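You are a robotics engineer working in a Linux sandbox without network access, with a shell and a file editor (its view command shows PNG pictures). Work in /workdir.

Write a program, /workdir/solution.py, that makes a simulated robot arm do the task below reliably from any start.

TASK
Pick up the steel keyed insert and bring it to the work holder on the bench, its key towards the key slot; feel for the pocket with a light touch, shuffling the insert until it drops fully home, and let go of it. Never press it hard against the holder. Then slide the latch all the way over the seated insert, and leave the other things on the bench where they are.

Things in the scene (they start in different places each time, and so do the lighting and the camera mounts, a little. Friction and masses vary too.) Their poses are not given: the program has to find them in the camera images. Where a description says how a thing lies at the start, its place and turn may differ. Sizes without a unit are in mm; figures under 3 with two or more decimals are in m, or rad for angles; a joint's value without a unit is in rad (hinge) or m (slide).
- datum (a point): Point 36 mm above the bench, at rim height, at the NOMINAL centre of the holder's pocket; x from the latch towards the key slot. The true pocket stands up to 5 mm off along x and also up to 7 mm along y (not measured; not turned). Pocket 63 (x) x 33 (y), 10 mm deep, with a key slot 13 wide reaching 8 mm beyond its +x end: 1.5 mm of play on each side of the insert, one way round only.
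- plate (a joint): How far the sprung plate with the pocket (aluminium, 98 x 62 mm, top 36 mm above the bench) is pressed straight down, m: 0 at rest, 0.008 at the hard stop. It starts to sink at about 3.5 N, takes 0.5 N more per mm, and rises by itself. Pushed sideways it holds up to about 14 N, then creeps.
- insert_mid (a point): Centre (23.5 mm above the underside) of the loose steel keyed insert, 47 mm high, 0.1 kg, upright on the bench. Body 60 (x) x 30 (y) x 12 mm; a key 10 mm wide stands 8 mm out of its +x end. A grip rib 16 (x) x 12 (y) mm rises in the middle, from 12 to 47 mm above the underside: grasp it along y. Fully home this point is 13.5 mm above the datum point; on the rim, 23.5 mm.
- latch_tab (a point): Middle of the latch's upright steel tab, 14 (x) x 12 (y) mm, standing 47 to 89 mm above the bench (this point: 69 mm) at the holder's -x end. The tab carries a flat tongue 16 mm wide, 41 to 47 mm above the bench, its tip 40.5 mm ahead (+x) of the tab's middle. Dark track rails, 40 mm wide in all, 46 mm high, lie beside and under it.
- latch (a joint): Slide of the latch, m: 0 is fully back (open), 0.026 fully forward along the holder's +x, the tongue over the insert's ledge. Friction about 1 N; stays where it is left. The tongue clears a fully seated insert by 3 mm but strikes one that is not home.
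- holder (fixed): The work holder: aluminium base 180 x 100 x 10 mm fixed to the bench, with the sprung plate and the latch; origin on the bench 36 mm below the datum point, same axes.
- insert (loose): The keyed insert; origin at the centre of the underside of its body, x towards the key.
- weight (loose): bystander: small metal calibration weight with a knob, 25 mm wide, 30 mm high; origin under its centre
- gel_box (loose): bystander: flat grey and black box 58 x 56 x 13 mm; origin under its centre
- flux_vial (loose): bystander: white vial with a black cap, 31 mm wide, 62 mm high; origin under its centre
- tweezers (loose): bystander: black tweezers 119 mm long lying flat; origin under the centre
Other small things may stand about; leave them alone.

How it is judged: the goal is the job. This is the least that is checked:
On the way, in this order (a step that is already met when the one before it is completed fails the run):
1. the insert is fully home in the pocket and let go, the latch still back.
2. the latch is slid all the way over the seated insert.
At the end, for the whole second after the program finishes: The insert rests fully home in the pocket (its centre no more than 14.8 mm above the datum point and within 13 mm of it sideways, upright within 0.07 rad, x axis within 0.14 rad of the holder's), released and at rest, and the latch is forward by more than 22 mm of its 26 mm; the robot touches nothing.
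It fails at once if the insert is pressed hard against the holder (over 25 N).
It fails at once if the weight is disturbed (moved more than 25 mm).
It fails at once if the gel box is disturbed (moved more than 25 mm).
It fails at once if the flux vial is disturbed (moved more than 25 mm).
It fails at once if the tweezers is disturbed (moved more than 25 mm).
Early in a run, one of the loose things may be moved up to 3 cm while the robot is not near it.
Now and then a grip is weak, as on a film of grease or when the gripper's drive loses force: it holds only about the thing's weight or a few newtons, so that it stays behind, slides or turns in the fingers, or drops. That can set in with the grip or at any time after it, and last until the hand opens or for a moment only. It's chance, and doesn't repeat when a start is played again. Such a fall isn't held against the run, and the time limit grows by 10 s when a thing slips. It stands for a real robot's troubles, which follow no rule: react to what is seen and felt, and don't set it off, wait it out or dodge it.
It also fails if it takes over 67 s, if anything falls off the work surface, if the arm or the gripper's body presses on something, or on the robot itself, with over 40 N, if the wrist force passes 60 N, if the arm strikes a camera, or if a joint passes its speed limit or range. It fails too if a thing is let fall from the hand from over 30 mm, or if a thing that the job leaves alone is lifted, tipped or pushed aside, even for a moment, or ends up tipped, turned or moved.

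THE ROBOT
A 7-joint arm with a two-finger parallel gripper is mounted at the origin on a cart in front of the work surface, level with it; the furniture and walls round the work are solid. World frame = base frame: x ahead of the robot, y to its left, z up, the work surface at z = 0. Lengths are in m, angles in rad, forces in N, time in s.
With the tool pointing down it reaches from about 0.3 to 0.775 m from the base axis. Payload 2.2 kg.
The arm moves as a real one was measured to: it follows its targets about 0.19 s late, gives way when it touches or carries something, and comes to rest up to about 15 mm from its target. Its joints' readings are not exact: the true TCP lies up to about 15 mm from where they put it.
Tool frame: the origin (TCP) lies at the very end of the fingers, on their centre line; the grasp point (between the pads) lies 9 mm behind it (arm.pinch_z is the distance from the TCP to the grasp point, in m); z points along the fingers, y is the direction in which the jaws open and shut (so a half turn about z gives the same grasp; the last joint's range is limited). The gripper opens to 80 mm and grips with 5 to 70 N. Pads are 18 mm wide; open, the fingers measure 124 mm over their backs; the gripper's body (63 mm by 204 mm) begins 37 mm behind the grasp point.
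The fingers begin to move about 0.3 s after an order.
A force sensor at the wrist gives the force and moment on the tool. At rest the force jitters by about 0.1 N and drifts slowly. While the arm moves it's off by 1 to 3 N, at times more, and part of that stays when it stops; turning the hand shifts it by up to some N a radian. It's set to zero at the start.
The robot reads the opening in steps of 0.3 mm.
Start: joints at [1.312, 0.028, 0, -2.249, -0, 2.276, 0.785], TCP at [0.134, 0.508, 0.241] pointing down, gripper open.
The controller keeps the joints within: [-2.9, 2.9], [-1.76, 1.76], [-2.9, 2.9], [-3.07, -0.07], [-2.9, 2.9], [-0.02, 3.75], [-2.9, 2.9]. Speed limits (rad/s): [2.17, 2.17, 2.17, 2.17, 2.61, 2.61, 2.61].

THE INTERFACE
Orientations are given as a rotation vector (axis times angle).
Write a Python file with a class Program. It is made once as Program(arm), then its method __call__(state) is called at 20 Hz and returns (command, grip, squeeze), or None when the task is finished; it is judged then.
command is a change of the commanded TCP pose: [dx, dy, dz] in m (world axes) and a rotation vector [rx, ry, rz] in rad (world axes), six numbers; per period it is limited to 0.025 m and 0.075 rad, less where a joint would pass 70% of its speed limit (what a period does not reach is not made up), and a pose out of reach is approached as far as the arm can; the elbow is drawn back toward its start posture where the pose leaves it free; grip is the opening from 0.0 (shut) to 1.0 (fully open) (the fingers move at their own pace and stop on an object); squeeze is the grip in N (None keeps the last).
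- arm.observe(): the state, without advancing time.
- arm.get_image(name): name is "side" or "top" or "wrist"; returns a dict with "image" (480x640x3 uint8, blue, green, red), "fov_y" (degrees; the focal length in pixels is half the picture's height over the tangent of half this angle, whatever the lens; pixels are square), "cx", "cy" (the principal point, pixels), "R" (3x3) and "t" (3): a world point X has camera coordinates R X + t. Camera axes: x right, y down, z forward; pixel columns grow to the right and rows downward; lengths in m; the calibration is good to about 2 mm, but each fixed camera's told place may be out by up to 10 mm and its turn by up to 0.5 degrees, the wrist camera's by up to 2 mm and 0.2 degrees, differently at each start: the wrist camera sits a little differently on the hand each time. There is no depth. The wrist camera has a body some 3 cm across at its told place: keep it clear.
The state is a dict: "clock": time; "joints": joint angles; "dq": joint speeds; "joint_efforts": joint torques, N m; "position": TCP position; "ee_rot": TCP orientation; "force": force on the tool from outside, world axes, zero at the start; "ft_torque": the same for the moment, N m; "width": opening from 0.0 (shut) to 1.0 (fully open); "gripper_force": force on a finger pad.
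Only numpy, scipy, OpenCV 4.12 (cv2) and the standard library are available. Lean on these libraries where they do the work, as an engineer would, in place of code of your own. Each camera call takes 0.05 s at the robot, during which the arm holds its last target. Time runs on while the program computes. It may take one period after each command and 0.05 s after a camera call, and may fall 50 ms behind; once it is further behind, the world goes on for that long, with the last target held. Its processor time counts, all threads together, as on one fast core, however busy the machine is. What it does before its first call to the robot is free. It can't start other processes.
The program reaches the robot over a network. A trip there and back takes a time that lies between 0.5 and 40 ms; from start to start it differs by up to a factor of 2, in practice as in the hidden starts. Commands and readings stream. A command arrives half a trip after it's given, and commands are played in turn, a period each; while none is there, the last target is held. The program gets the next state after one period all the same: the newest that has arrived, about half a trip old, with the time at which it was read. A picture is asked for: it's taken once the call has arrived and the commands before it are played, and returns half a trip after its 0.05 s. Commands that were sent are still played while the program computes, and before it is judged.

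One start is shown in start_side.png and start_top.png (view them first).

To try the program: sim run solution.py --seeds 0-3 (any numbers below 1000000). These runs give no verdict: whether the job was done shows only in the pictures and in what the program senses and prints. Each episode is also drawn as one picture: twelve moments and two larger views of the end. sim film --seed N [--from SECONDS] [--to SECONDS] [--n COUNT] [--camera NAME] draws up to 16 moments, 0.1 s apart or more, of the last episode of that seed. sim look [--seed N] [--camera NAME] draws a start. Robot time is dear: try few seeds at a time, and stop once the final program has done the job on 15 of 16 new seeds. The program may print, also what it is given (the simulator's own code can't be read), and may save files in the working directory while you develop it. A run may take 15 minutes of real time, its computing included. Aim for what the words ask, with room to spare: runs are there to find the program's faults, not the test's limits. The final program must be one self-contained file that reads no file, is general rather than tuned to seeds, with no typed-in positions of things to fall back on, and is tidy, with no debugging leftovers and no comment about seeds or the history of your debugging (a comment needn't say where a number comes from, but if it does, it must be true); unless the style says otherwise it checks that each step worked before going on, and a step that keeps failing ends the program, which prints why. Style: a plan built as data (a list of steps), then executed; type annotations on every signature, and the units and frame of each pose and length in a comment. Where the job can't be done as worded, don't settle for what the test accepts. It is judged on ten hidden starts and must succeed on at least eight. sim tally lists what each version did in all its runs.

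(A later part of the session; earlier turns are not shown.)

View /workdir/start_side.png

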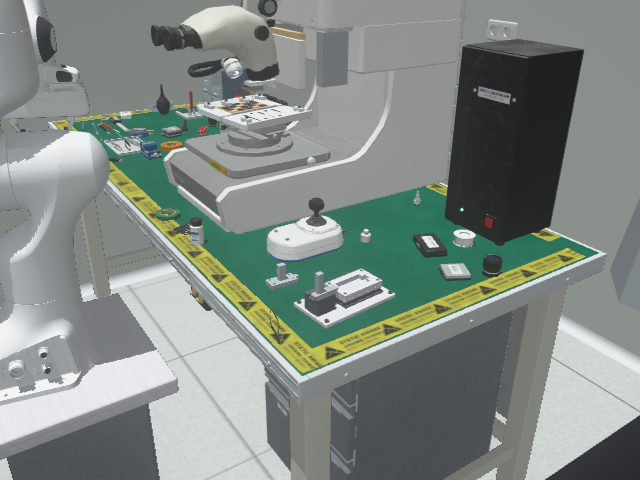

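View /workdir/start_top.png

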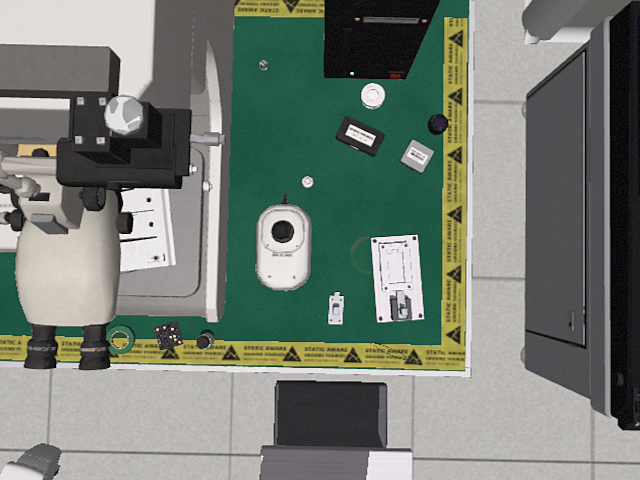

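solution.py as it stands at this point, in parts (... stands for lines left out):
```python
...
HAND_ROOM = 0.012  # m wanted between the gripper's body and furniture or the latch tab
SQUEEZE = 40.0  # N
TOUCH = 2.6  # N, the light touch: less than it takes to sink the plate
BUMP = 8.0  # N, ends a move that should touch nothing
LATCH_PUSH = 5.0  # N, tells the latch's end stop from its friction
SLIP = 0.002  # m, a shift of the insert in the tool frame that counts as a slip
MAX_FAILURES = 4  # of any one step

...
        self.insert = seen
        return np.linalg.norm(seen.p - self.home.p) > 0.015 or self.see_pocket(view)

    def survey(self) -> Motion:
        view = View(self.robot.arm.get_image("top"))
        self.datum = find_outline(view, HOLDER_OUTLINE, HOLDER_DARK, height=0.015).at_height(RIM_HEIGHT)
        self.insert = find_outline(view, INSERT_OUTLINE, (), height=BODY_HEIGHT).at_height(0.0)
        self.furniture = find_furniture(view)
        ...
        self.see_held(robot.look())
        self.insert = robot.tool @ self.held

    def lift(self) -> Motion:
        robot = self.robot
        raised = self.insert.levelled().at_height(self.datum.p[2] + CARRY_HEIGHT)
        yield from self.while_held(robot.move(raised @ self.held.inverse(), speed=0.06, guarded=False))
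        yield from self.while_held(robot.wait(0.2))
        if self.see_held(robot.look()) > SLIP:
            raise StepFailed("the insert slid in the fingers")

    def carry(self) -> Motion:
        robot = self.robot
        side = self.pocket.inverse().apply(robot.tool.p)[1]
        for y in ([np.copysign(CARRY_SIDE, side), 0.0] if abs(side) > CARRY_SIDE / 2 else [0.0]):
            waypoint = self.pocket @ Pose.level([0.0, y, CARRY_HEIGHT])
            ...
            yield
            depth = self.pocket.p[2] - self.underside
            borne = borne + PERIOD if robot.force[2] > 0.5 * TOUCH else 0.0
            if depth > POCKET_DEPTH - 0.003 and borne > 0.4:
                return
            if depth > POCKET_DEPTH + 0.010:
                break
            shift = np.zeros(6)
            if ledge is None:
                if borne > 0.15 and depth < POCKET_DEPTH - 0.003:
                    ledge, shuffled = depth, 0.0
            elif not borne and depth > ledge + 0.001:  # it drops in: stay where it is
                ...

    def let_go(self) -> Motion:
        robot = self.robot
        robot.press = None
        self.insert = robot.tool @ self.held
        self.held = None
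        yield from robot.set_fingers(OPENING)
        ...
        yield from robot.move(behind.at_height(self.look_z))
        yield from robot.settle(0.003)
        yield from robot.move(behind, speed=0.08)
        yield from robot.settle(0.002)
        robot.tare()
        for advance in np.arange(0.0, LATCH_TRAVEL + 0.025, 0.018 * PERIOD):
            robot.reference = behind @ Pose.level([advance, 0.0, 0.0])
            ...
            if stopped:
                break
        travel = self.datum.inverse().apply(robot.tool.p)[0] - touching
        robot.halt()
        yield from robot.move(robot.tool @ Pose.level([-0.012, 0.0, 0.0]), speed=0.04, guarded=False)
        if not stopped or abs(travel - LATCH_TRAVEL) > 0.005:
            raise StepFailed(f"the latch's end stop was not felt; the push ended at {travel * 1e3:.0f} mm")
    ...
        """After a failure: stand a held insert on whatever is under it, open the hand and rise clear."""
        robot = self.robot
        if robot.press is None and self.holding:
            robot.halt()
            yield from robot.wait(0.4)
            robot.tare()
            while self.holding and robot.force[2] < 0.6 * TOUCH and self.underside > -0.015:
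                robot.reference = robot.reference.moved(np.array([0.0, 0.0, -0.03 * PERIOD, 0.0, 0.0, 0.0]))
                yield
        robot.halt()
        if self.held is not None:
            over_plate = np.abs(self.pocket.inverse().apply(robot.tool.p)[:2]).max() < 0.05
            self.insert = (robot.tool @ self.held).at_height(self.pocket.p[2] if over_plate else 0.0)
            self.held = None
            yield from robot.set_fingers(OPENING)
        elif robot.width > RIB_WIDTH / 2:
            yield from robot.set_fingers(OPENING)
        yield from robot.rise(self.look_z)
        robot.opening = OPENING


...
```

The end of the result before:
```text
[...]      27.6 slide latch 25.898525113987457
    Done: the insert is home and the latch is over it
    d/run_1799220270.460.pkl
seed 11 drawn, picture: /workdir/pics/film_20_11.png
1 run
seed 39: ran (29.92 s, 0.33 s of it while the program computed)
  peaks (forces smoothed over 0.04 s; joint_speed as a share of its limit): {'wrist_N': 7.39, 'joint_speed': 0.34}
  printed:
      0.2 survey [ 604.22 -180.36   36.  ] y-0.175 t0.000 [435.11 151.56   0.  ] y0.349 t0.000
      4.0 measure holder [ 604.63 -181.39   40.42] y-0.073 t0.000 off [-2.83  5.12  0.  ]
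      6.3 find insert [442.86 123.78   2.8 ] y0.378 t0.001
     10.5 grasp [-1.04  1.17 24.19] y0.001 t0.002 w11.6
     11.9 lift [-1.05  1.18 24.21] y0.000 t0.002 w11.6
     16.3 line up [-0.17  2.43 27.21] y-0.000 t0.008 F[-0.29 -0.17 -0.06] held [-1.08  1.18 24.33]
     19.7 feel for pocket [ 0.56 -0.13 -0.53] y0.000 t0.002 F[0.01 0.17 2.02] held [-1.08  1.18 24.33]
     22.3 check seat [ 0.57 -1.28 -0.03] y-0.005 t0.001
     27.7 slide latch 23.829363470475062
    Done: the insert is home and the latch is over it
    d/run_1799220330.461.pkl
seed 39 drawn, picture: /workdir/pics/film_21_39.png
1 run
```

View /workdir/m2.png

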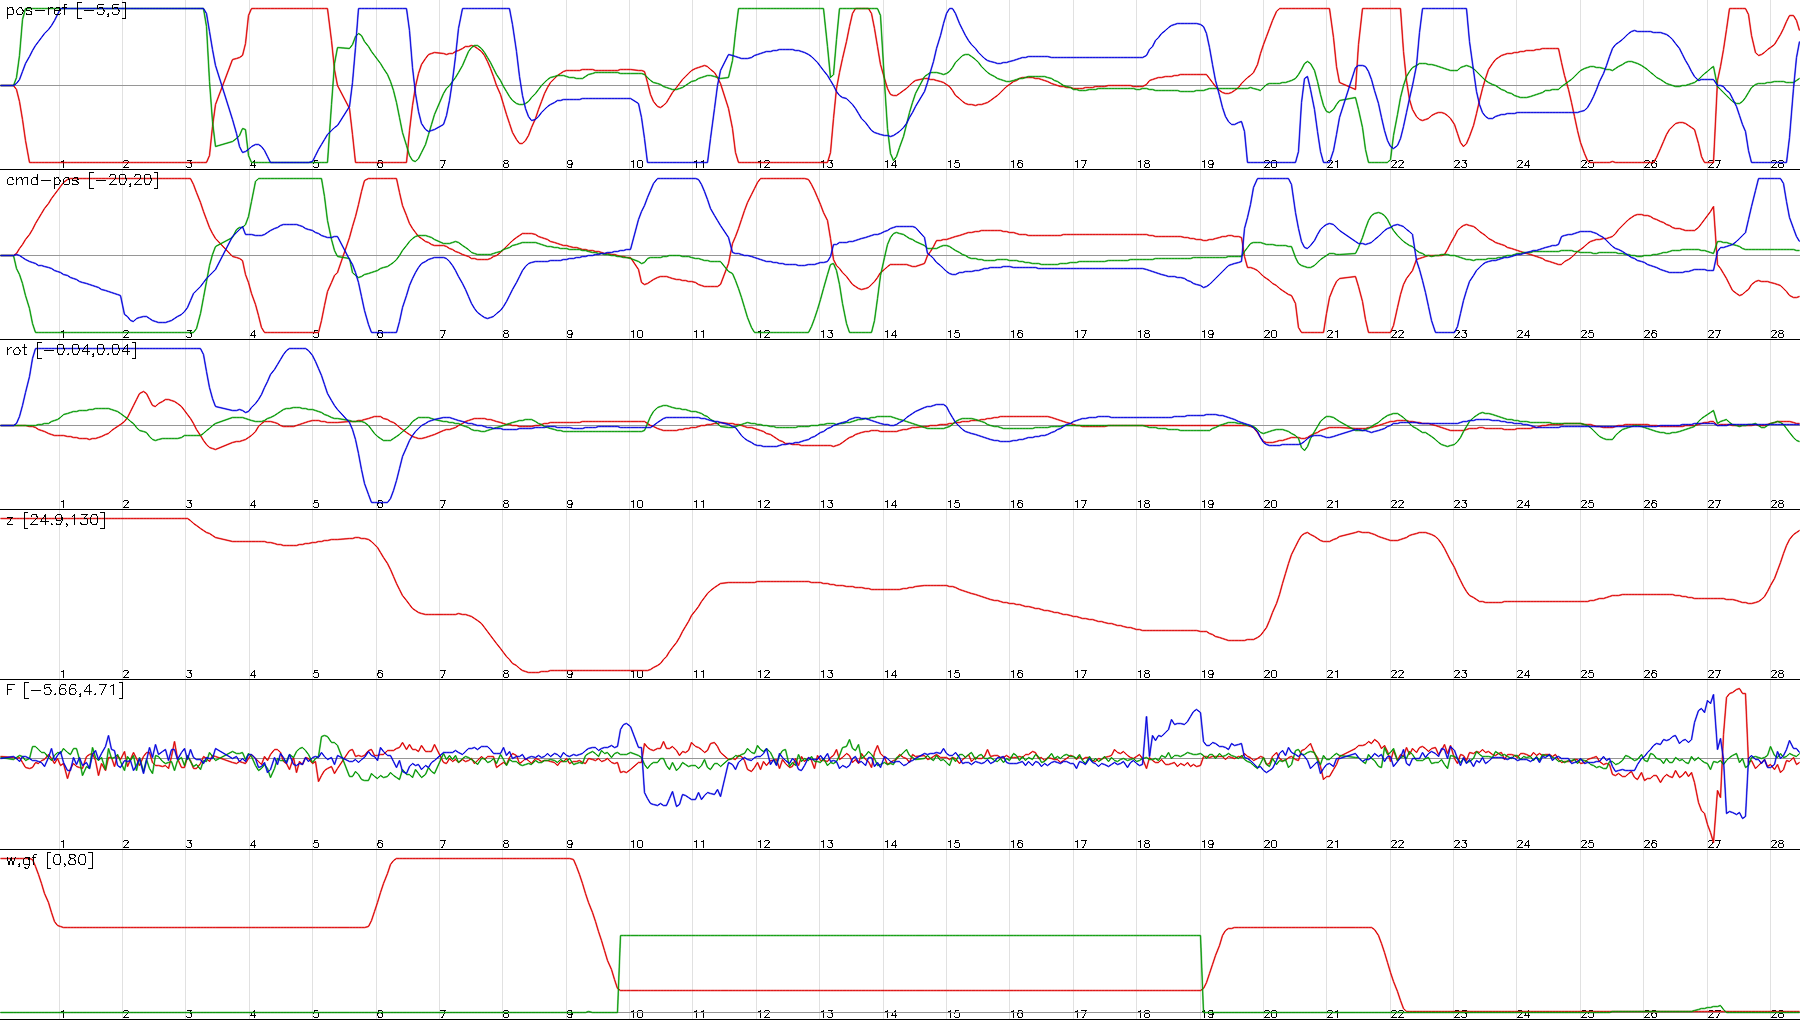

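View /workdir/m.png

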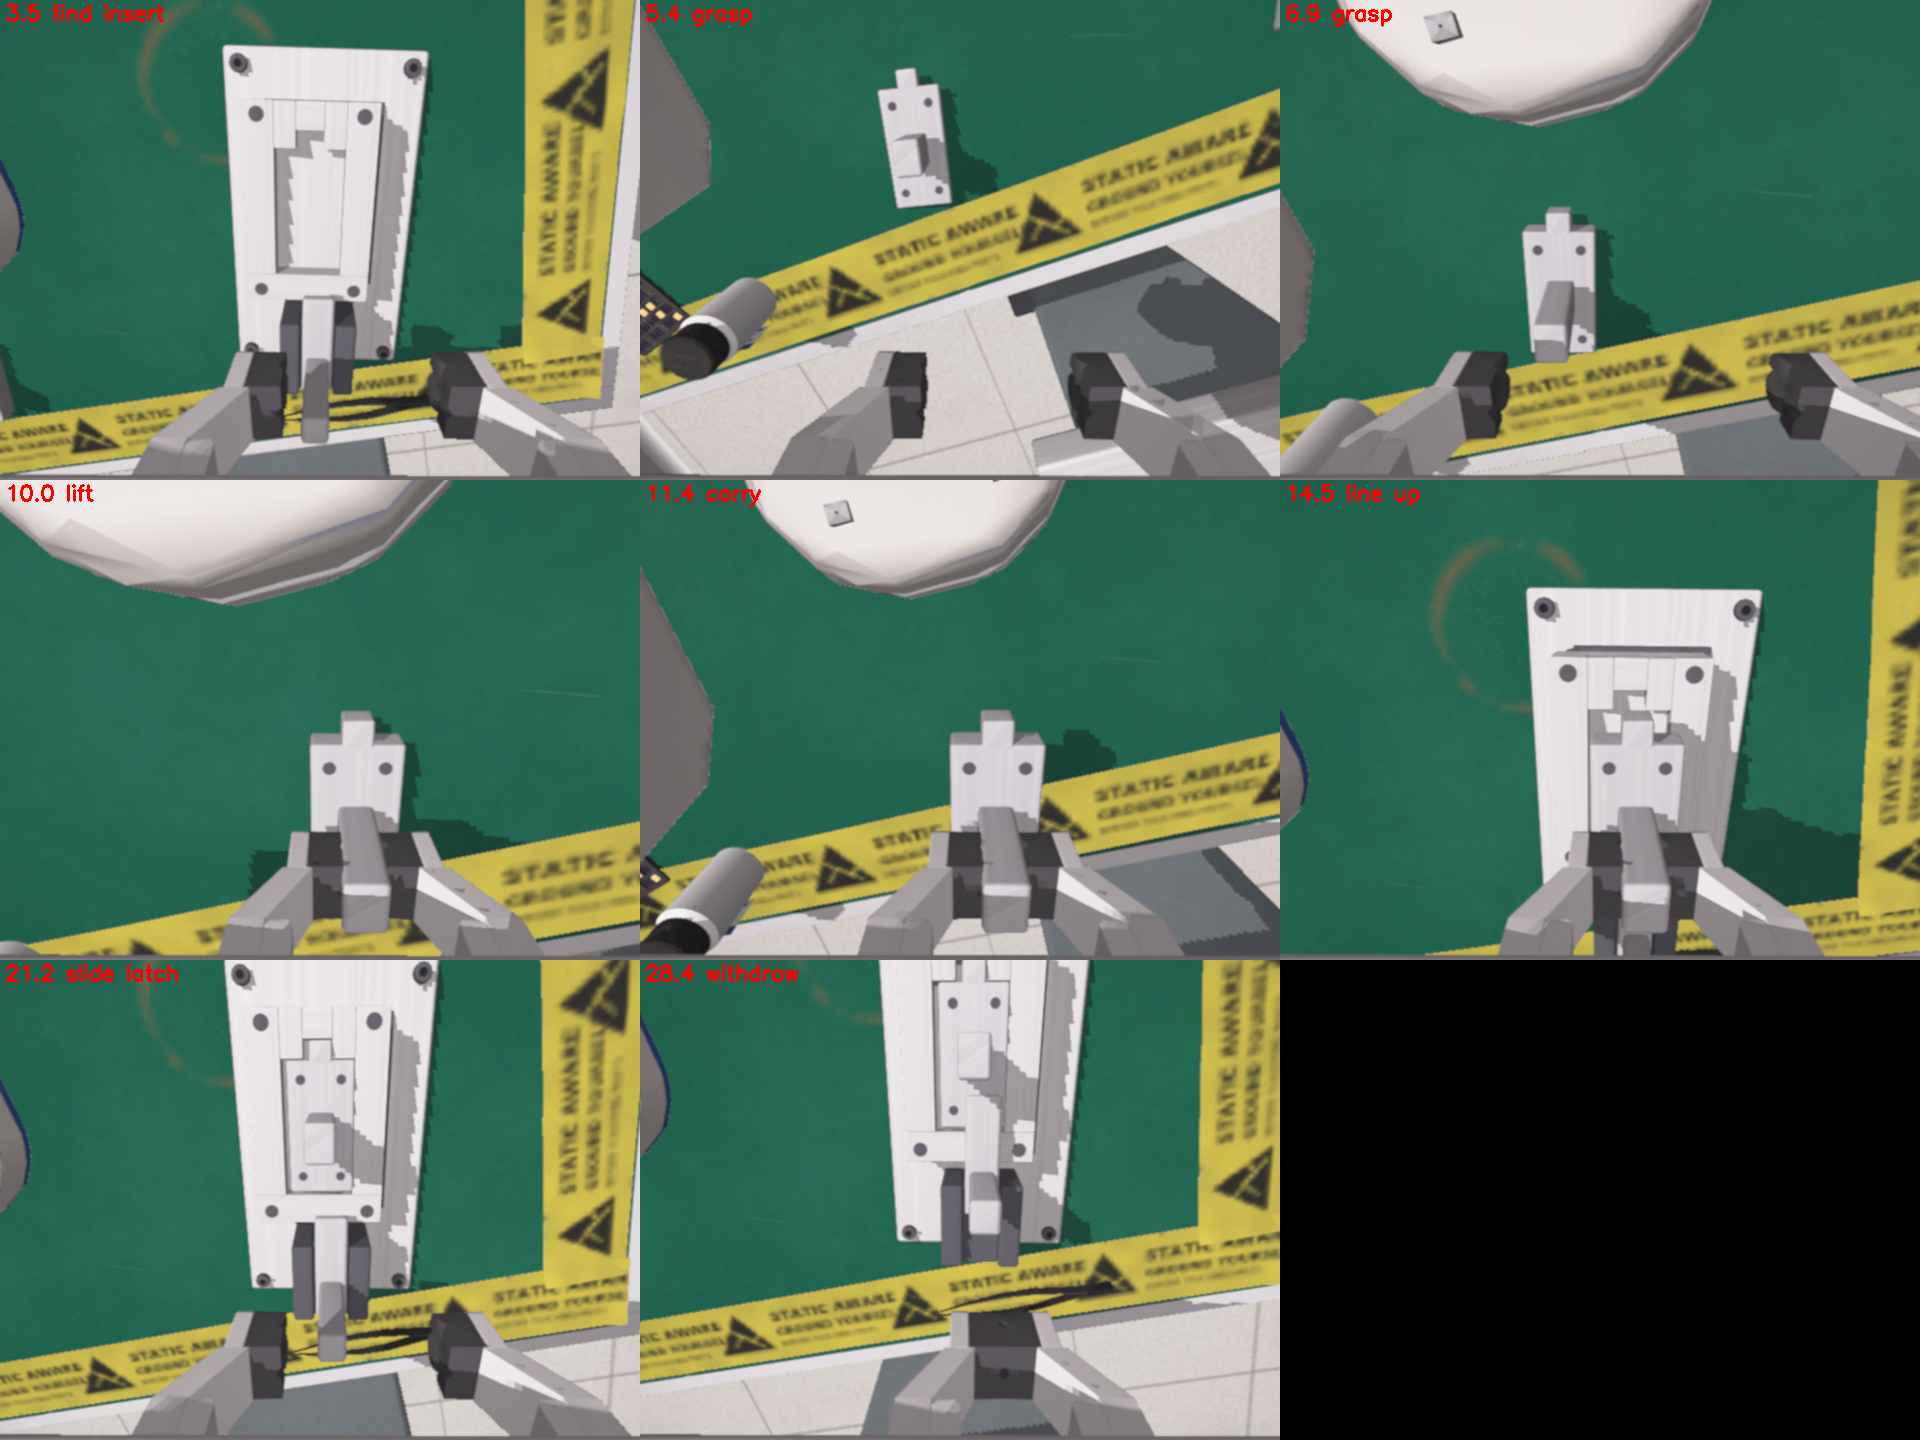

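```bash
cd /workdir; python3 - <<'E'
s=open('solution.py').read()
def rep(a,b):
    global s
    assert s.count(a)>=1,a
    s=s.replace(a,b)
rep("depth > POCKET_DEPTH - 0.003 and borne > 0.4","depth > IN_POCKET and borne > 0.5")
rep("depth < POCKET_DEPTH - 0.003","depth < IN_POCKET")
rep("SLIP = 0.002 ","IN_POCKET = 0.0065  # m below the rim; an insert that stops deeper than this is on the pocket's floor\nSLIP = 0.003 ")
rep("BUMP = 8.0","SET_DOWN = 3.5  # N, shows that an insert being lowered faster has landed\nBUMP = 8.0")
rep("robot.force[2] < 0.6 * TOUCH and self.underside > -0.015","robot.force[2] < SET_DOWN and self.underside > -0.025")
rep("robot.reference.moved(np.array([0.0, 0.0, -0.03 * PERIOD, 0.0, 0.0, 0.0]))","robot.reference.at_height(robot.reference.p[2] - 0.03 * PERIOD)")
rep("while self.holding and robot.force[2] < SET_DOWN and self.underside > -0.025:","while self.holding and robot.force[2] < SET_DOWN and robot.reference.p[2] > 0.0:")
rep("        robot.press = None\n        self.insert =","        robot.halt()\n        self.insert =")
rep("        yield from robot.settle(0.002)\n        robot.tare()","        yield from robot.settle(0.003, patience=1.0)\n        robot.tare()")
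rep("    def survey(self) -> Motion:\n",'    def survey(self) -> Motion:\n        """Place things roughly from the top camera; the wrist camera confirms each before it is touched."""\n')
rep("    def lift(self) -> Motion:\n",'    def lift(self) -> Motion:\n        """Raise the insert, and check that it came along without sliding."""\n')
rep("    def carry(self) -> Motion:\n",'    def carry(self) -> Motion:\n        """Bring the insert over the pocket from the side, key towards the key slot."""\n')
rep('''            self.insert = (robot.tool @ self.held).at_height(self.pocket.p[2] if over_plate else 0.0)
            self.held = None
            yield from robot.set_fingers(OPENING)
        elif robot.width > RIB_WIDTH / 2:
            yield from robot.set_fingers(OPENING)
        yield from robot.rise(self.look_z)
        robot.opening = OPENING
''','''            self.insert = (robot.tool @ self.held).at_height(self.pocket.p[2] if over_plate else 0.0)
            self.held = None
        if robot.width > RIB_WIDTH / 2:
            yield from robot.set_fingers(max(robot.opening, OPENING))
        yield from robot.rise(self.look_z)
        robot.opening = OPENING
''')
open('solution.py','w').write(s)
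E
cat solution.py; awk 'length>120' solution.py
```

```text
"""Seat the keyed insert in the work holder, then slide the latch over it.

The top camera finds both parts roughly. The wrist camera measures them from the dark round marks
they carry, and the wrist force guides every move that can touch something. The job is the list
PLAN near the end of the file, which Program executes.

Units: lengths m, angles rad, forces N, times s. Frames:
  world   the robot's base as its joint readings place it: x ahead, y left, z up, bench at z = 0
  tool    origin at the TCP, z along the fingers, y across the jaws, x towards the wrist camera
  insert  origin in the middle of the body's underside, x towards the key, z up
  pocket  origin in the middle of the true pocket at rim height, x towards the key slot, z up
  datum   like pocket, but at the pocket's nominal place, so fixed to the base and the latch
"""
from __future__ import annotations

from collections import Counter, deque
from collections.abc import Callable, Generator, Sequence
from dataclasses import dataclass
from itertools import combinations
from typing import Any

import cv2
import numpy as np
from scipy.optimize import least_squares
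from scipy.spatial.transform import Rotation

Array = np.ndarray
Vector = Sequence[float] | Array
State = dict[str, Any]
Motion = Generator[None, None, None]  # yields once per control period

cv2.setNumThreads(1)  # the time of all threads counts, so more of them only add overhead

PERIOD = 0.05  # s

# The robot.
WORK_RADIUS = 0.55  # m, world x of the middle of the arm's reach
FULL_OPENING = 0.080  # m between the pads
FINGER_HALF_WIDTH = 0.009  # m along tool x
HAND_HALF_SIZE = (0.032, 0.102)  # m along tool x and y, of the gripper's body

# The parts.
RIM_HEIGHT = 0.036  # m, world z of the plate's top
POCKET_DEPTH = 0.010  # m
BODY_HEIGHT = 0.012  # m, insert z of the body's top
RIB_WIDTH = 0.012  # m along insert y
KEY_CENTRE = 0.034  # m, insert x of the middle of the key
TAB_BACK = -0.093  # m, datum x of the tab's rear face with the latch open
TAB_CORNERS = [(TAB_BACK + x, y, 0.0) for x in (0.0, 0.014) for y in (-0.006, 0.006)]  # m, datum frame, in plan
LATCH_TRAVEL = 0.026  # m along datum x

# The handling.
LOOK_HEIGHT = 0.080  # m, datum z of the TCP for looking and free travel: clears the latch tab
CARRY_HEIGHT = 0.022  # m, datum z of the carried insert's underside: low, in case it drops
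CARRY_SIDE = 0.080  # m, |pocket y| of the waypoint that keeps the carried insert off the tab
GRASP_HEIGHT = 0.026  # m, insert z of the TCP in the grasp
PUSH_HEIGHT = 0.036  # m, datum z of the TCP while it pushes the tab
OPENING = 0.044  # m between the pads when they stand round the rib
HAND_ROOM = 0.012  # m wanted between the gripper's body and furniture or the latch tab
SQUEEZE = 40.0  # N
TOUCH = 2.6  # N, the light touch: less than it takes to sink the plate
SET_DOWN = 3.5  # N, shows that an insert being lowered faster has landed
BUMP = 8.0  # N, ends a move that should touch nothing
LATCH_PUSH = 5.0  # N, tells the latch's end stop from its friction
IN_POCKET = 0.0065  # m below the rim; an insert that stops deeper than this is on the pocket's floor
SLIP = 0.003  # m, a shift of the insert in the tool frame that counts as a slip
MAX_FAILURES = 4  # of any one step


class StepFailed(Exception):
    """A step's check did not pass; the message says why."""


# ---------------------------------------------------------------------------------------- geometry

@dataclass(frozen=True)
class Pose:
    """A frame within a parent frame: origin p (m) and orientation r."""

    p: Array
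    r: Rotation

    @staticmethod
    def level(p: Vector, yaw: float = 0.0) -> Pose:
        """The frame at p (m), turned by yaw (rad) about the parent's z."""
        return Pose(np.array(p, float), Rotation.from_rotvec([0.0, 0.0, yaw]))

    @property
    def yaw(self) -> float:
        """Heading of the x axis about the parent's z, rad."""
        x_axis = self.r.apply([1.0, 0.0, 0.0])
        return float(np.arctan2(x_axis[1], x_axis[0]))

    @property
    def tilt(self) -> float:
        """Angle between the z axis and the parent's, rad."""
        return float(np.arccos(np.clip(self.r.as_matrix()[2, 2], -1.0, 1.0)))

    def __matmul__(self, child: Pose) -> Pose:
        return Pose(self.apply(child.p), self.r * child.r)

    def inverse(self) -> Pose:
        return Pose(-self.r.inv().apply(self.p), self.r.inv())

    def apply(self, points: Vector) -> Array:
        """Points of this frame in the parent frame, m."""
        return self.r.apply(points) + self.p

    def moved(self, twist: Array) -> Pose:
        """This pose after a shift (m) and a rotation vector (rad), both in the parent's axes."""
        return Pose(self.p + twist[:3], Rotation.from_rotvec(twist[3:]) * self.r)

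    def twist_to(self, other: Pose) -> Array:
        """The twist for which moved() gives the other pose."""
        return np.r_[other.p - self.p, (other.r * self.r.inv()).as_rotvec()]

    def at_height(self, z: float) -> Pose:
        """This pose with its origin at the parent's z (m)."""
        return Pose(np.r_[self.p[:2], z], self.r)

    def levelled(self) -> Pose:
        return Pose.level(self.p, self.yaw)


def hand_at(frame: Pose, point: Vector) -> Pose:
    """World pose of the tool with its TCP at a point of frame (m), pointing down that frame's z."""
    return frame @ Pose(np.array(point, float), Rotation.from_rotvec([np.pi, 0.0, 0.0]))


# ------------------------------------------------------------------------------------------ vision

@dataclass(frozen=True)
class Marks:
    """Dark round marks on a level face of a part."""

    centres: tuple[tuple[float, float], ...]  # m, x and y in the part's frame
    height: float  # m, z in the part's frame
    radius: float  # m


# The marks' places were measured in wrist pictures.
INSERT_MARKS = Marks(((0.022, 0.009), (0.022, -0.009), (-0.022, 0.009), (-0.022, -0.009)), BODY_HEIGHT, 0.002)
INSERT_FRONT_MARKS = Marks(INSERT_MARKS.centres[:2], BODY_HEIGHT, 0.002)  # those the fingers never hide
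PLATE_MARKS = Marks(((0.046, 0.024), (0.046, -0.024), (-0.040, 0.024), (-0.040, -0.024)), 0.0, 0.0032)  # pocket
BASE_SCREWS = Marks(((0.062, 0.042), (0.062, -0.042)), -0.024, 0.0038)  # datum frame, the front pair

Box = tuple[float, float, float, float]  # x from, x to, y from, y to; m in the part's frame
HOLDER_OUTLINE: tuple[Box, ...] = ((-0.110, 0.070, -0.050, 0.050),)  # datum frame
HOLDER_DARK: tuple[Box, ...] = ((-0.103, -0.043, -0.020, 0.020),)  # the latch rails
INSERT_OUTLINE: tuple[Box, ...] = ((-0.030, 0.030, -0.015, 0.015), (0.030, 0.038, -0.005, 0.005))


class View:
    """A picture, with the world pose of the camera that took it."""

    def __init__(self, shot: dict[str, Any]) -> None:
        self.image = shot["image"]
        focal = self.image.shape[0] / 2 / np.tan(np.radians(shot["fov_y"]) / 2)  # pixels
        self.matrix = np.array([[focal, 0.0, shot["cx"]], [0.0, focal, shot["cy"]], [0.0, 0.0, 1.0]])
        self.to_camera = Pose(np.array(shot["t"], float), Rotation.from_matrix(shot["R"]))
        self.camera = self.to_camera.inverse()

    def project(self, points: Array) -> Array:
        """Pixels of world points (m)."""
        rays = self.to_camera.apply(points) @ self.matrix.T
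        return rays[:, :2] / rays[:, 2:]

    def plan_view(self, plane: Pose, half: float, step: float) -> Array:
        """The square of +-half (m) about plane's origin: columns along its x, rows along its y, step m apart."""
        corner = self.to_camera @ plane @ Pose.level([-half, -half, 0.0])
        homography = self.matrix @ np.c_[corner.r.as_matrix()[:, :2] * step, corner.p]
        size = round(2 * half / step) + 1
        return cv2.warpPerspective(self.image, homography, (size, size), flags=cv2.INTER_CUBIC | cv2.WARP_INVERSE_MAP)


def greyness(image: Array) -> Array:
    """1 on grey things such as metal, 0 on the green mat and its yellow tape, in light or shadow."""
    blue, green, red = cv2.split(image.astype(np.float32))
    colour = (green - np.minimum(blue, red)) / (green + 5.0)
    return np.clip((0.27 - colour) / 0.14, 0.0, 1.0)


def find_outline(view: View, outline: Sequence[Box], dark: Sequence[Box], height: float) -> Pose:
    """Rough world pose, at z = height (m), of the grey thing within reach that best fits an outline."""
    extent = np.abs(outline).max()  # m
    step, half, border = 0.0016 + extent / 45, 0.33, 4  # m per cell, m, cells
    area = Pose.level([WORK_RADIUS, 0.0, height])
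    image = view.plan_view(area, half, step)
    grey = greyness(image)
    light = np.log(cv2.cvtColor(image, cv2.COLOR_BGR2GRAY).astype(np.float32) + 10.0)
    cells = round(1.15 * extent / step) + border
    y, x = np.mgrid[-cells:cells + 1, -cells:cells + 1] * step

    def paint(boxes: Sequence[Box], yaw: float) -> Array:
        along, across = x * np.cos(yaw) + y * np.sin(yaw), y * np.cos(yaw) - x * np.sin(yaw)
        inside = [(along > x0) & (along < x1) & (across > y0) & (across < y1) for x0, x1, y0, y1 in boxes]
        return np.any(inside, axis=0).astype(np.float32)

    def contrast(channel: Array, high: Array, low: Array) -> Array:
        padded = cv2.copyMakeBorder(channel, *[cells] * 4, cv2.BORDER_REPLICATE)
        return cv2.matchTemplate(padded, high / high.sum() - low / low.sum(), cv2.TM_CCORR)

    brush = cv2.getStructuringElement(cv2.MORPH_ELLIPSE, (2 * border - 1,) * 2)
    best_score, best = -np.inf, area
    for yaw in np.linspace(-np.pi, np.pi, 36, endpoint=False):
        part = paint(outline, yaw)
        exposure = np.maximum(0.7 - cv2.GaussianBlur(part, (0, 0), 1.5 * border), 0.0)  # greatest at corners
        score = contrast(grey, part * exposure ** 2, cv2.dilate(part, brush) - part)
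        if dark:
            patch = paint(dark, yaw)
            score += 0.5 * np.minimum(contrast(light, part - patch, patch), 0.3)
        _, top, _, cell = cv2.minMaxLoc(score)
        if top > best_score:
            best_score, best = top, area @ Pose.level([*(np.array(cell) * step - half), 0.0], yaw)
    return best


def find_furniture(view: View) -> Array:
    """World points (m) along the outlines of the large grey things that stand on the mat."""
    step, half = 0.003, 0.45  # m per cell, m
    area = Pose.level([WORK_RADIUS, 0.0, 0.0])
    grey = (greyness(view.plan_view(area, half, step)) > 0.5).astype(np.uint8)
    brush = np.ones((5, 5), np.uint8)

    def regions(mask: Array) -> list[Array]:
        cleaned = cv2.morphologyEx(mask, cv2.MORPH_OPEN, brush)
        return sorted(cv2.findContours(cleaned, cv2.RETR_EXTERNAL, cv2.CHAIN_APPROX_NONE)[0], key=cv2.contourArea)

    bench = np.zeros_like(grey)
    cv2.fillConvexPoly(bench, cv2.convexHull(regions(1 - grey)[-1]), 1)
    on_bench = grey & cv2.erode(bench, brush, iterations=3)
    large = [outline[:, 0] for outline in regions(on_bench) if np.ptp(outline, axis=0).max() * step > 0.3]
    cells = np.vstack([np.empty((0, 2)), *large])
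    return area.apply(np.c_[cells * step - half, np.zeros(len(cells))])


def find_discs(image: Array, radius: float) -> tuple[Array, Array]:
    """Centres (column + i row) and strengths (0 to 1) of dark discs of a radius (cells) on grey.

    Only the direction of the gradient counts, so a disc shows equally well in light and in shadow.
    """
    light = np.log(cv2.cvtColor(image, cv2.COLOR_BGR2GRAY).astype(np.float32) + 8.0)
    gy, gx = np.gradient(cv2.GaussianBlur(light, (0, 0), 1.0))
    norm = np.sqrt(gx * gx + gy * gy + 0.04 ** 2)
    cells = round(radius) + 4
    y, x = np.mgrid[-cells:cells + 1, -cells:cells + 1]
    distance = np.maximum(np.hypot(x, y), 1e-6)
    ring = np.exp(-0.5 * (distance - radius) ** 2)
    ring /= ring.sum() * distance
    response = cv2.filter2D(gx / norm, -1, ring * x) + cv2.filter2D(gy / norm, -1, ring * y)
    on_grey = cv2.blur(greyness(image), (2 * cells + 1,) * 2) > 0.7
    peaks = (response == cv2.dilate(response, np.ones((7, 7)))) & (response > 0.5) & on_grey
    rows, cols = np.nonzero(np.pad(peaks[1:-1, 1:-1], 1))
    strongest = np.argsort(-response[rows, cols])[:24]
    rows, cols = rows[strongest], cols[strongest]
    peak = response[rows, cols]

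    def vertex(before: Array, after: Array) -> Array:
        return 0.5 * (after - before) / (2 * peak - before - after + 1e-9)

    return (cols + vertex(response[rows, cols - 1], response[rows, cols + 1])
            + 1j * (rows + vertex(response[rows - 1, cols], response[rows + 1, cols]))), peak


@dataclass(frozen=True)
class Sighting:
    """Marks of one part, recognised in a view."""

    view: View
    points: Array  # m, in the part's frame
    pixels: Array
    start: Pose  # world pose that roughly fits them

    def fit(self, tilt_spread: float = 0.01) -> Pose:
        """World pose of the part, its tilt held to that of start within about tilt_spread (rad)."""
        pixel_noise = 0.3

        def residuals(twist: Array) -> Array:
            seen = self.view.project(self.start.moved(twist).apply(self.points))
            return np.r_[(seen - self.pixels).ravel() / pixel_noise, twist[3:5] / tilt_spread]

        return self.start.moved(least_squares(residuals, np.zeros(6), method="lm", x_scale="jac").x)


def sight(view: View, marks: Marks, guess: Pose, reach: float, turn: float, at_least: int) -> Sighting | None:
    """Look for at_least of a part's marks within reach (m) and turn (rad) of its guessed world pose."""
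    step, tolerance = 0.0004, 0.002  # m
    clear_enough = 0.8 if reach > 0.05 else 0.68  # mean strength; a wide search meets more look-alikes
    model = np.array([complex(*centre) for centre in marks.centres])
    half = round((np.abs(model).max() + reach + 3 * marks.radius) / step) * step
    plane = guess @ Pose.level([0.0, 0.0, marks.height])
    cells, strengths = find_discs(view.plan_view(plane, half, step), marks.radius / step)
    discs = cells * step - half * (1 + 1j)  # m in the plane, x + iy

    best_score, best = 0.0, None
    for a, b in combinations(range(len(model)), 2):
        gains = (discs[:, None] - discs[None, :]) / (model[a] - model[b])  # scale and turn per pair of discs
        shifts = discs[:, None] - gains * model[a]
        plausible = (np.abs(np.abs(gains) - 1) < 0.2) & (np.abs(np.angle(gains)) < turn) & (np.abs(shifts) < reach)
        for gain, shift in zip(gains[plausible], shifts[plausible]):
            misses = np.abs((gain * model + shift)[:, None] - discs[None, :])
            found = misses.min(axis=1) < tolerance
            matches = misses.argmin(axis=1)[found]
            score = (strengths[matches] - 0.4).sum()
            if found.sum() >= at_least and strengths[matches].mean() > clear_enough and score > best_score:
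                best_score, best = score, (gain, shift, found, matches)
    if best is None:
        return None
    gain, shift, found, matches = best
    points = np.c_[model.real, model.imag, np.full(len(model), marks.height)][found]
    pixels = view.project(plane.apply(np.c_[discs.real, discs.imag, np.zeros(len(discs))][matches]))
< truncated lines 312-526 >
...d z of the held insert's origin, m."""
        return float(self.robot.tool.apply(self.held.p)[2])

    def look_down_on(self, part: Pose, ahead: float, recognise: Callable[[View], bool], complaint: str) -> Motion:
        """Put the wrist camera over part's x = ahead (m), higher each time, until recognise accepts a view."""
        robot = self.robot
        goal = hand_at(part.levelled(), [ahead, 0.0, 0.0]) @ Pose.level([*-robot.camera_mount.p[:2], 0.0])
        yield from robot.rise(self.look_z)
        for extra_height in (0.0, 0.035, 0.080):  # m; each widens the view and shifts the hand's shadow
            yield from robot.move(goal.at_height(self.look_z + extra_height), speed=0.25)
            yield from robot.settle(0.006)
            if recognise(robot.look()):
                return
        raise StepFailed(complaint)

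    def room_for_hand(self) -> float:
        """The least shift along insert y (m) that gives the gripper's body room, within the jaws' span."""
        most = (FULL_OPENING - RIB_WIDTH) / 2 - 0.006
        tab = self.datum.apply(TAB_CORNERS)
        points = self.insert.levelled().inverse().apply(np.vstack([self.furniture, tab]))[:, :2]

        def room(side: float) -> float:
            gaps = np.maximum(np.abs(points - [0.0, side]) - HAND_HALF_SIZE, 0.0)
            return np.linalg.norm(gaps, axis=1).min(initial=HAND_ROOM)

        sides = sorted(np.linspace(-most, most, 15), key=abs)
        if max(map(room, sides)) > 0.0:
            return float(max(sides, key=room))
        return float(np.copysign(most, -points[np.linalg.norm(points, axis=1).argmin(), 1]))

    def while_held(self, motion: Motion) -> Motion:
        """Run a motion, failing as soon as the fingers close on nothing."""
        for _ in motion:
            yield
            if not self.holding:
                raise StepFailed("the insert slipped out of the fingers")

    def see_held(self, view: View) -> float:
        """Update the insert's pose in the tool frame from a wrist view; returns how far it has shifted, m."""
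        tool = self.robot.tool_in(view)
        sighting = sight(view, INSERT_FRONT_MARKS, tool @ self.held, reach=0.016, turn=0.12, at_least=2)
        if sighting is None:
            raise StepFailed("the insert is not where the fingers should hold it")
        before, self.held = self.held, tool.inverse() @ sighting.fit(tilt_spread=0.002)
        return float(np.linalg.norm(self.held.p - before.p))

    def see_holder(self, view: View) -> bool:
        """Find the world poses of pocket and datum in a wrist view; True if it shows both."""
        plate = sight(view, PLATE_MARKS, self.datum, reach=0.04, turn=0.5, at_least=4)
        if plate is None:
            return False
        self.pocket = plate.fit().levelled()
        screws = sight(view, BASE_SCREWS, self.pocket, reach=0.014, turn=0.05, at_least=2)
        if screws is None:
            return False
        self.datum = Pose(screws.start.p, self.pocket.r)
        return True

    def see_pocket(self, view: View) -> bool:
        """Correct the world poses of pocket and datum from a wrist view; True if it shows the plate."""
        plate = sight(view, PLATE_MARKS, self.pocket, reach=0.012, turn=0.06, at_least=2)
        if plate is None:
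            return False
        pocket = plate.fit().levelled()
        self.pocket, self.datum = pocket, pocket @ self.pocket.inverse() @ self.datum
        return True

    def see_insert(self, view: View) -> bool:
        """Update the loose insert's world pose from a wrist view, and the pocket's if it is there; True if seen."""
        seen = locate_insert(view, self.insert)
        if seen is None:
            return False
        self.insert = seen
        return np.linalg.norm(seen.p - self.home.p) > 0.015 or self.see_pocket(view)

    def survey(self) -> Motion:
        """Place things roughly from the top camera; the wrist camera confirms each before it is touched."""
        view = View(self.robot.arm.get_image("top"))
        self.datum = find_outline(view, HOLDER_OUTLINE, HOLDER_DARK, height=0.015).at_height(RIM_HEIGHT)
        self.insert = find_outline(view, INSERT_OUTLINE, (), height=BODY_HEIGHT).at_height(0.0)
        self.furniture = find_furniture(view)
        self.robot.opening = OPENING
        yield

    def measure_holder(self) -> Motion:
        rough = self.datum
        yield from self.look_down_on(rough, 0.055, self.see_holder, "the holder's marks are not in view")
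        self.furniture += self.datum.p - rough.p  # the top camera was out by as much for everything

    def find_insert(self) -> Motion:
        yield from self.look_down_on(self.insert, 0.020, self.see_insert, "no standing insert is in view")

    def grasp(self) -> Motion:
        """Grip the rib. In a tight spot the jaws stand off-centre, and draw the insert clear as they close."""
        robot = self.robot
        side = self.room_for_hand()
        robot.opening = min(OPENING + 2 * abs(side), FULL_OPENING)
        above = hand_at(self.insert, [0.0, side, 0.065])
        if np.linalg.norm(self.insert.p[:2] - self.datum.p[:2]) < 0.12:  # keep over the latch tab
            yield from robot.move(above.at_height(max(above.p[2], self.look_z)))
        yield from robot.move(above, speed=0.12)
        yield from robot.settle(0.005)
        sighting = sight(robot.look(), INSERT_MARKS, self.insert, reach=0.008, turn=0.1, at_least=2)
        if sighting is None:
            raise StepFailed("the insert is no longer where it was seen")
        self.insert = sighting.fit(tilt_spread=0.005)
        yield from robot.move(hand_at(self.insert, [0.0, side, GRASP_HEIGHT]), speed=0.04)
        yield from robot.settle(0.002, patience=1.0)
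        yield from robot.set_fingers(0.0)
        if abs(robot.width - RIB_WIDTH) > 0.003:
            raise StepFailed(f"the fingers closed to {robot.width * 1e3:.0f} mm, not on the rib")
        pitch = (robot.tool.r.inv() * self.insert.r).as_matrix()[0, 2]  # the pads square up roll and yaw
        self.held = hand_at(Pose.level([0.0, 0.0, 0.0]), [0.0, 0.0, GRASP_HEIGHT]).inverse()
        self.held = self.held.moved(np.array([0.0, 0.0, 0.0, 0.0, -pitch, 0.0]))
        self.see_held(robot.look())
        self.insert = robot.tool @ self.held

    def lift(self) -> Motion:
        """Raise the insert, and check that it came along without sliding."""
        robot = self.robot
        raised = self.insert.levelled().at_height(self.datum.p[2] + CARRY_HEIGHT)
        yield from self.while_held(robot.move(raised @ self.held.inverse(), speed=0.06, guarded=False))
        yield from self.while_held(robot.wait(0.2))
        if self.see_held(robot.look()) > SLIP:
            raise StepFailed("the insert slid in the fingers")

    def carry(self) -> Motion:
        """Bring the insert over the pocket from the side, key towards the key slot."""
        robot = self.robot
        side = self.pocket.inverse().apply(robot.tool.p)[1]
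        for y in ([np.copysign(CARRY_SIDE, side), 0.0] if abs(side) > CARRY_SIDE / 2 else [0.0]):
            waypoint = self.pocket @ Pose.level([0.0, y, CARRY_HEIGHT])
            yield from self.while_held(robot.move(waypoint @ self.held.inverse(), speed=0.13))
        yield from self.while_held(robot.settle(0.003))

    def line_up(self) -> Motion:
        """Measure insert and pocket in one picture, so that the camera's and the arm's errors cancel."""
        robot = self.robot
        view = robot.look()
        self.see_held(view)
        self.see_pocket(view)
        above = self.pocket @ Pose.level([0.0, 0.0, 0.014])
        yield from self.while_held(robot.move(above @ self.held.inverse(), speed=0.018))

    def feel_for_pocket(self) -> Motion:
        """Bear down lightly; while the rim carries the insert, shuffle it in a widening spiral."""
        robot = self.robot
        ledge: float | None = None  # m below the rim at which the insert is held up
        shuffled, borne = 0.0, 0.0  # s spent shuffling on that ledge; s of unbroken contact
        robot.tare()
        robot.press = TOUCH
        for _ in self.while_held(robot.wait(11.0)):
            yield
            depth = self.pocket.p[2] - self.underside
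            borne = borne + PERIOD if robot.force[2] > 0.5 * TOUCH else 0.0
            if depth > IN_POCKET and borne > 0.5:
                return
            if depth > POCKET_DEPTH + 0.010:
                break
            shift = np.zeros(6)
            if ledge is None:
                if borne > 0.15 and depth < IN_POCKET:
                    ledge, shuffled = depth, 0.0
            elif not borne and depth > ledge + 0.001:  # it drops in: stay where it is
                ledge = None
                shift = robot.reference.twist_to(robot.tool) * [1, 1, 0, 0, 0, 1]
            else:
                shift = spiral(shuffled + PERIOD) - spiral(shuffled)
                shuffled += PERIOD
            shift[:2] += 0.002 * PERIOD * (robot.force[:2] - np.clip(robot.force[:2], -2.0, 2.0))  # yield to walls
            robot.reference = robot.reference.moved(shift)
        raise StepFailed("the insert did not drop into the pocket")

    def let_go(self) -> Motion:
        robot = self.robot
        robot.halt()
        self.insert = robot.tool @ self.held
        self.held = None
        yield from robot.set_fingers(OPENING)
        if robot.width < OPENING - 0.005:
            raise StepFailed("the fingers did not open")

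    def check_seat(self) -> Motion:
        yield from self.look_down_on(self.pocket, 0.025, self.see_insert, "the insert is not in view on the holder")
        if not self.seated:
            off = self.home.inverse().apply(self.insert.p)
            raise StepFailed(f"the insert is not home, but off by {np.round(off * 1e3, 1)} mm")

    def slide_latch(self) -> Motion:
        """Push the tab from behind with shut fingers until it stops, and check how far that was."""
        robot = self.robot
        touching = TAB_BACK - FINGER_HALF_WIDTH  # m, datum x of the TCP at the open latch
        behind = hand_at(self.datum, [touching - 0.010, 0.0, PUSH_HEIGHT])
        robot.opening = 0.0
        yield from robot.rise(self.look_z)
        yield from robot.move(behind.at_height(self.look_z))
        yield from robot.settle(0.003)
        yield from robot.move(behind, speed=0.08)
        yield from robot.settle(0.003, patience=1.0)
        robot.tare()
        for advance in np.arange(0.0, LATCH_TRAVEL + 0.025, 0.018 * PERIOD):
            robot.reference = behind @ Pose.level([advance, 0.0, 0.0])
            yield
            stopped = self.datum.r.inv().apply(robot.force)[0] < -LATCH_PUSH
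            if stopped:
                break
        travel = self.datum.inverse().apply(robot.tool.p)[0] - touching
        robot.halt()
        yield from robot.move(robot.tool @ Pose.level([-0.012, 0.0, 0.0]), speed=0.04, guarded=False)
        if not stopped or abs(travel - LATCH_TRAVEL) > 0.005:
            raise StepFailed(f"the latch's end stop was not felt; the push ended at {travel * 1e3:.0f} mm")

    def withdraw(self) -> Motion:
        yield from self.robot.rise(self.look_z)
        yield from self.robot.settle(0.005)

    def recover(self) -> Motion:
        """After a failure: stand a held insert on whatever is under it, open the hand and rise clear."""
        robot = self.robot
        if robot.press is None and self.holding:
            robot.halt()
            yield from robot.wait(0.4)
            robot.tare()
            while self.holding and robot.force[2] < SET_DOWN and robot.reference.p[2] > 0.0:
                robot.reference = robot.reference.at_height(robot.reference.p[2] - 0.03 * PERIOD)
                yield
        robot.halt()
        if self.held is not None:
            over_plate = np.abs(self.pocket.inverse().apply(robot.tool.p)[:2]).max() < 0.05
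            self.insert = (robot.tool @ self.held).at_height(self.pocket.p[2] if over_plate else 0.0)
            self.held = None
        if robot.width > RIB_WIDTH / 2:
            yield from robot.set_fingers(max(robot.opening, OPENING))
        yield from robot.rise(self.look_z)
        robot.opening = OPENING


# --------------------------------------------------------------------------------------------- plan

@dataclass(frozen=True)
class Step:
    name: str
    action: Callable[[Job], Motion]  # raises StepFailed if its check does not pass
    retry_from: str  # the step at which to go on after a failure
    skip_if_seated: bool = False  # an insert that was put down or dropped may already be home


PLAN: list[Step] = [
    Step("survey", Job.survey, retry_from="survey"),
    Step("measure holder", Job.measure_holder, retry_from="measure holder"),
    Step("find insert", Job.find_insert, retry_from="find insert"),
    Step("grasp", Job.grasp, retry_from="find insert", skip_if_seated=True),
    Step("lift", Job.lift, retry_from="find insert", skip_if_seated=True),
    Step("carry", Job.carry, retry_from="find insert", skip_if_seated=True),
    Step("line up", Job.line_up, retry_from="find insert", skip_if_seated=True),
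    Step("feel for pocket", Job.feel_for_pocket, retry_from="find insert", skip_if_seated=True),
    Step("let go", Job.let_go, retry_from="check seat", skip_if_seated=True),
    Step("check seat", Job.check_seat, retry_from="find insert"),
    Step("slide latch", Job.slide_latch, retry_from="slide latch"),
    Step("withdraw", Job.withdraw, retry_from="withdraw"),
]


def execute(plan: Sequence[Step], job: Job) -> Motion:
    """Run the steps in turn; recover from a failure and retry, or give up if a step keeps failing."""
    names = [step.name for step in plan]
    failures: Counter[str] = Counter()
    index = 0
    while index < len(plan):
        step = plan[index]
        try:
            if not (step.skip_if_seated and job.seated):
                yield from step.action(job)
            index += 1
            continue
        except StepFailed as reason:
            print(f"'{step.name}' failed: {reason}")
        failures[step.name] += 1
        try:
            yield from job.recover()
        except StepFailed as reason:
            print(f"Giving up, the hand cannot get clear: {reason}")
            return
        if failures[step.name] == MAX_FAILURES:
            print(f"Giving up: '{step.name}' failed {MAX_FAILURES} times")
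            return
        index = names.index(step.retry_from)
    print("Done: the insert is home and the latch is over it")


class Program:
    def __init__(self, arm: Any) -> None:
        self.robot = Robot(arm)
        self.run = execute(PLAN, Job(self.robot))

    def __call__(self, state: State) -> tuple[Array, float, float] | None:
        self.robot.sense(state)
        try:
            next(self.run)
        except StopIteration:
            return None
        return self.robot.command(), self.robot.opening / FULL_OPENING, SQUEEZE
```

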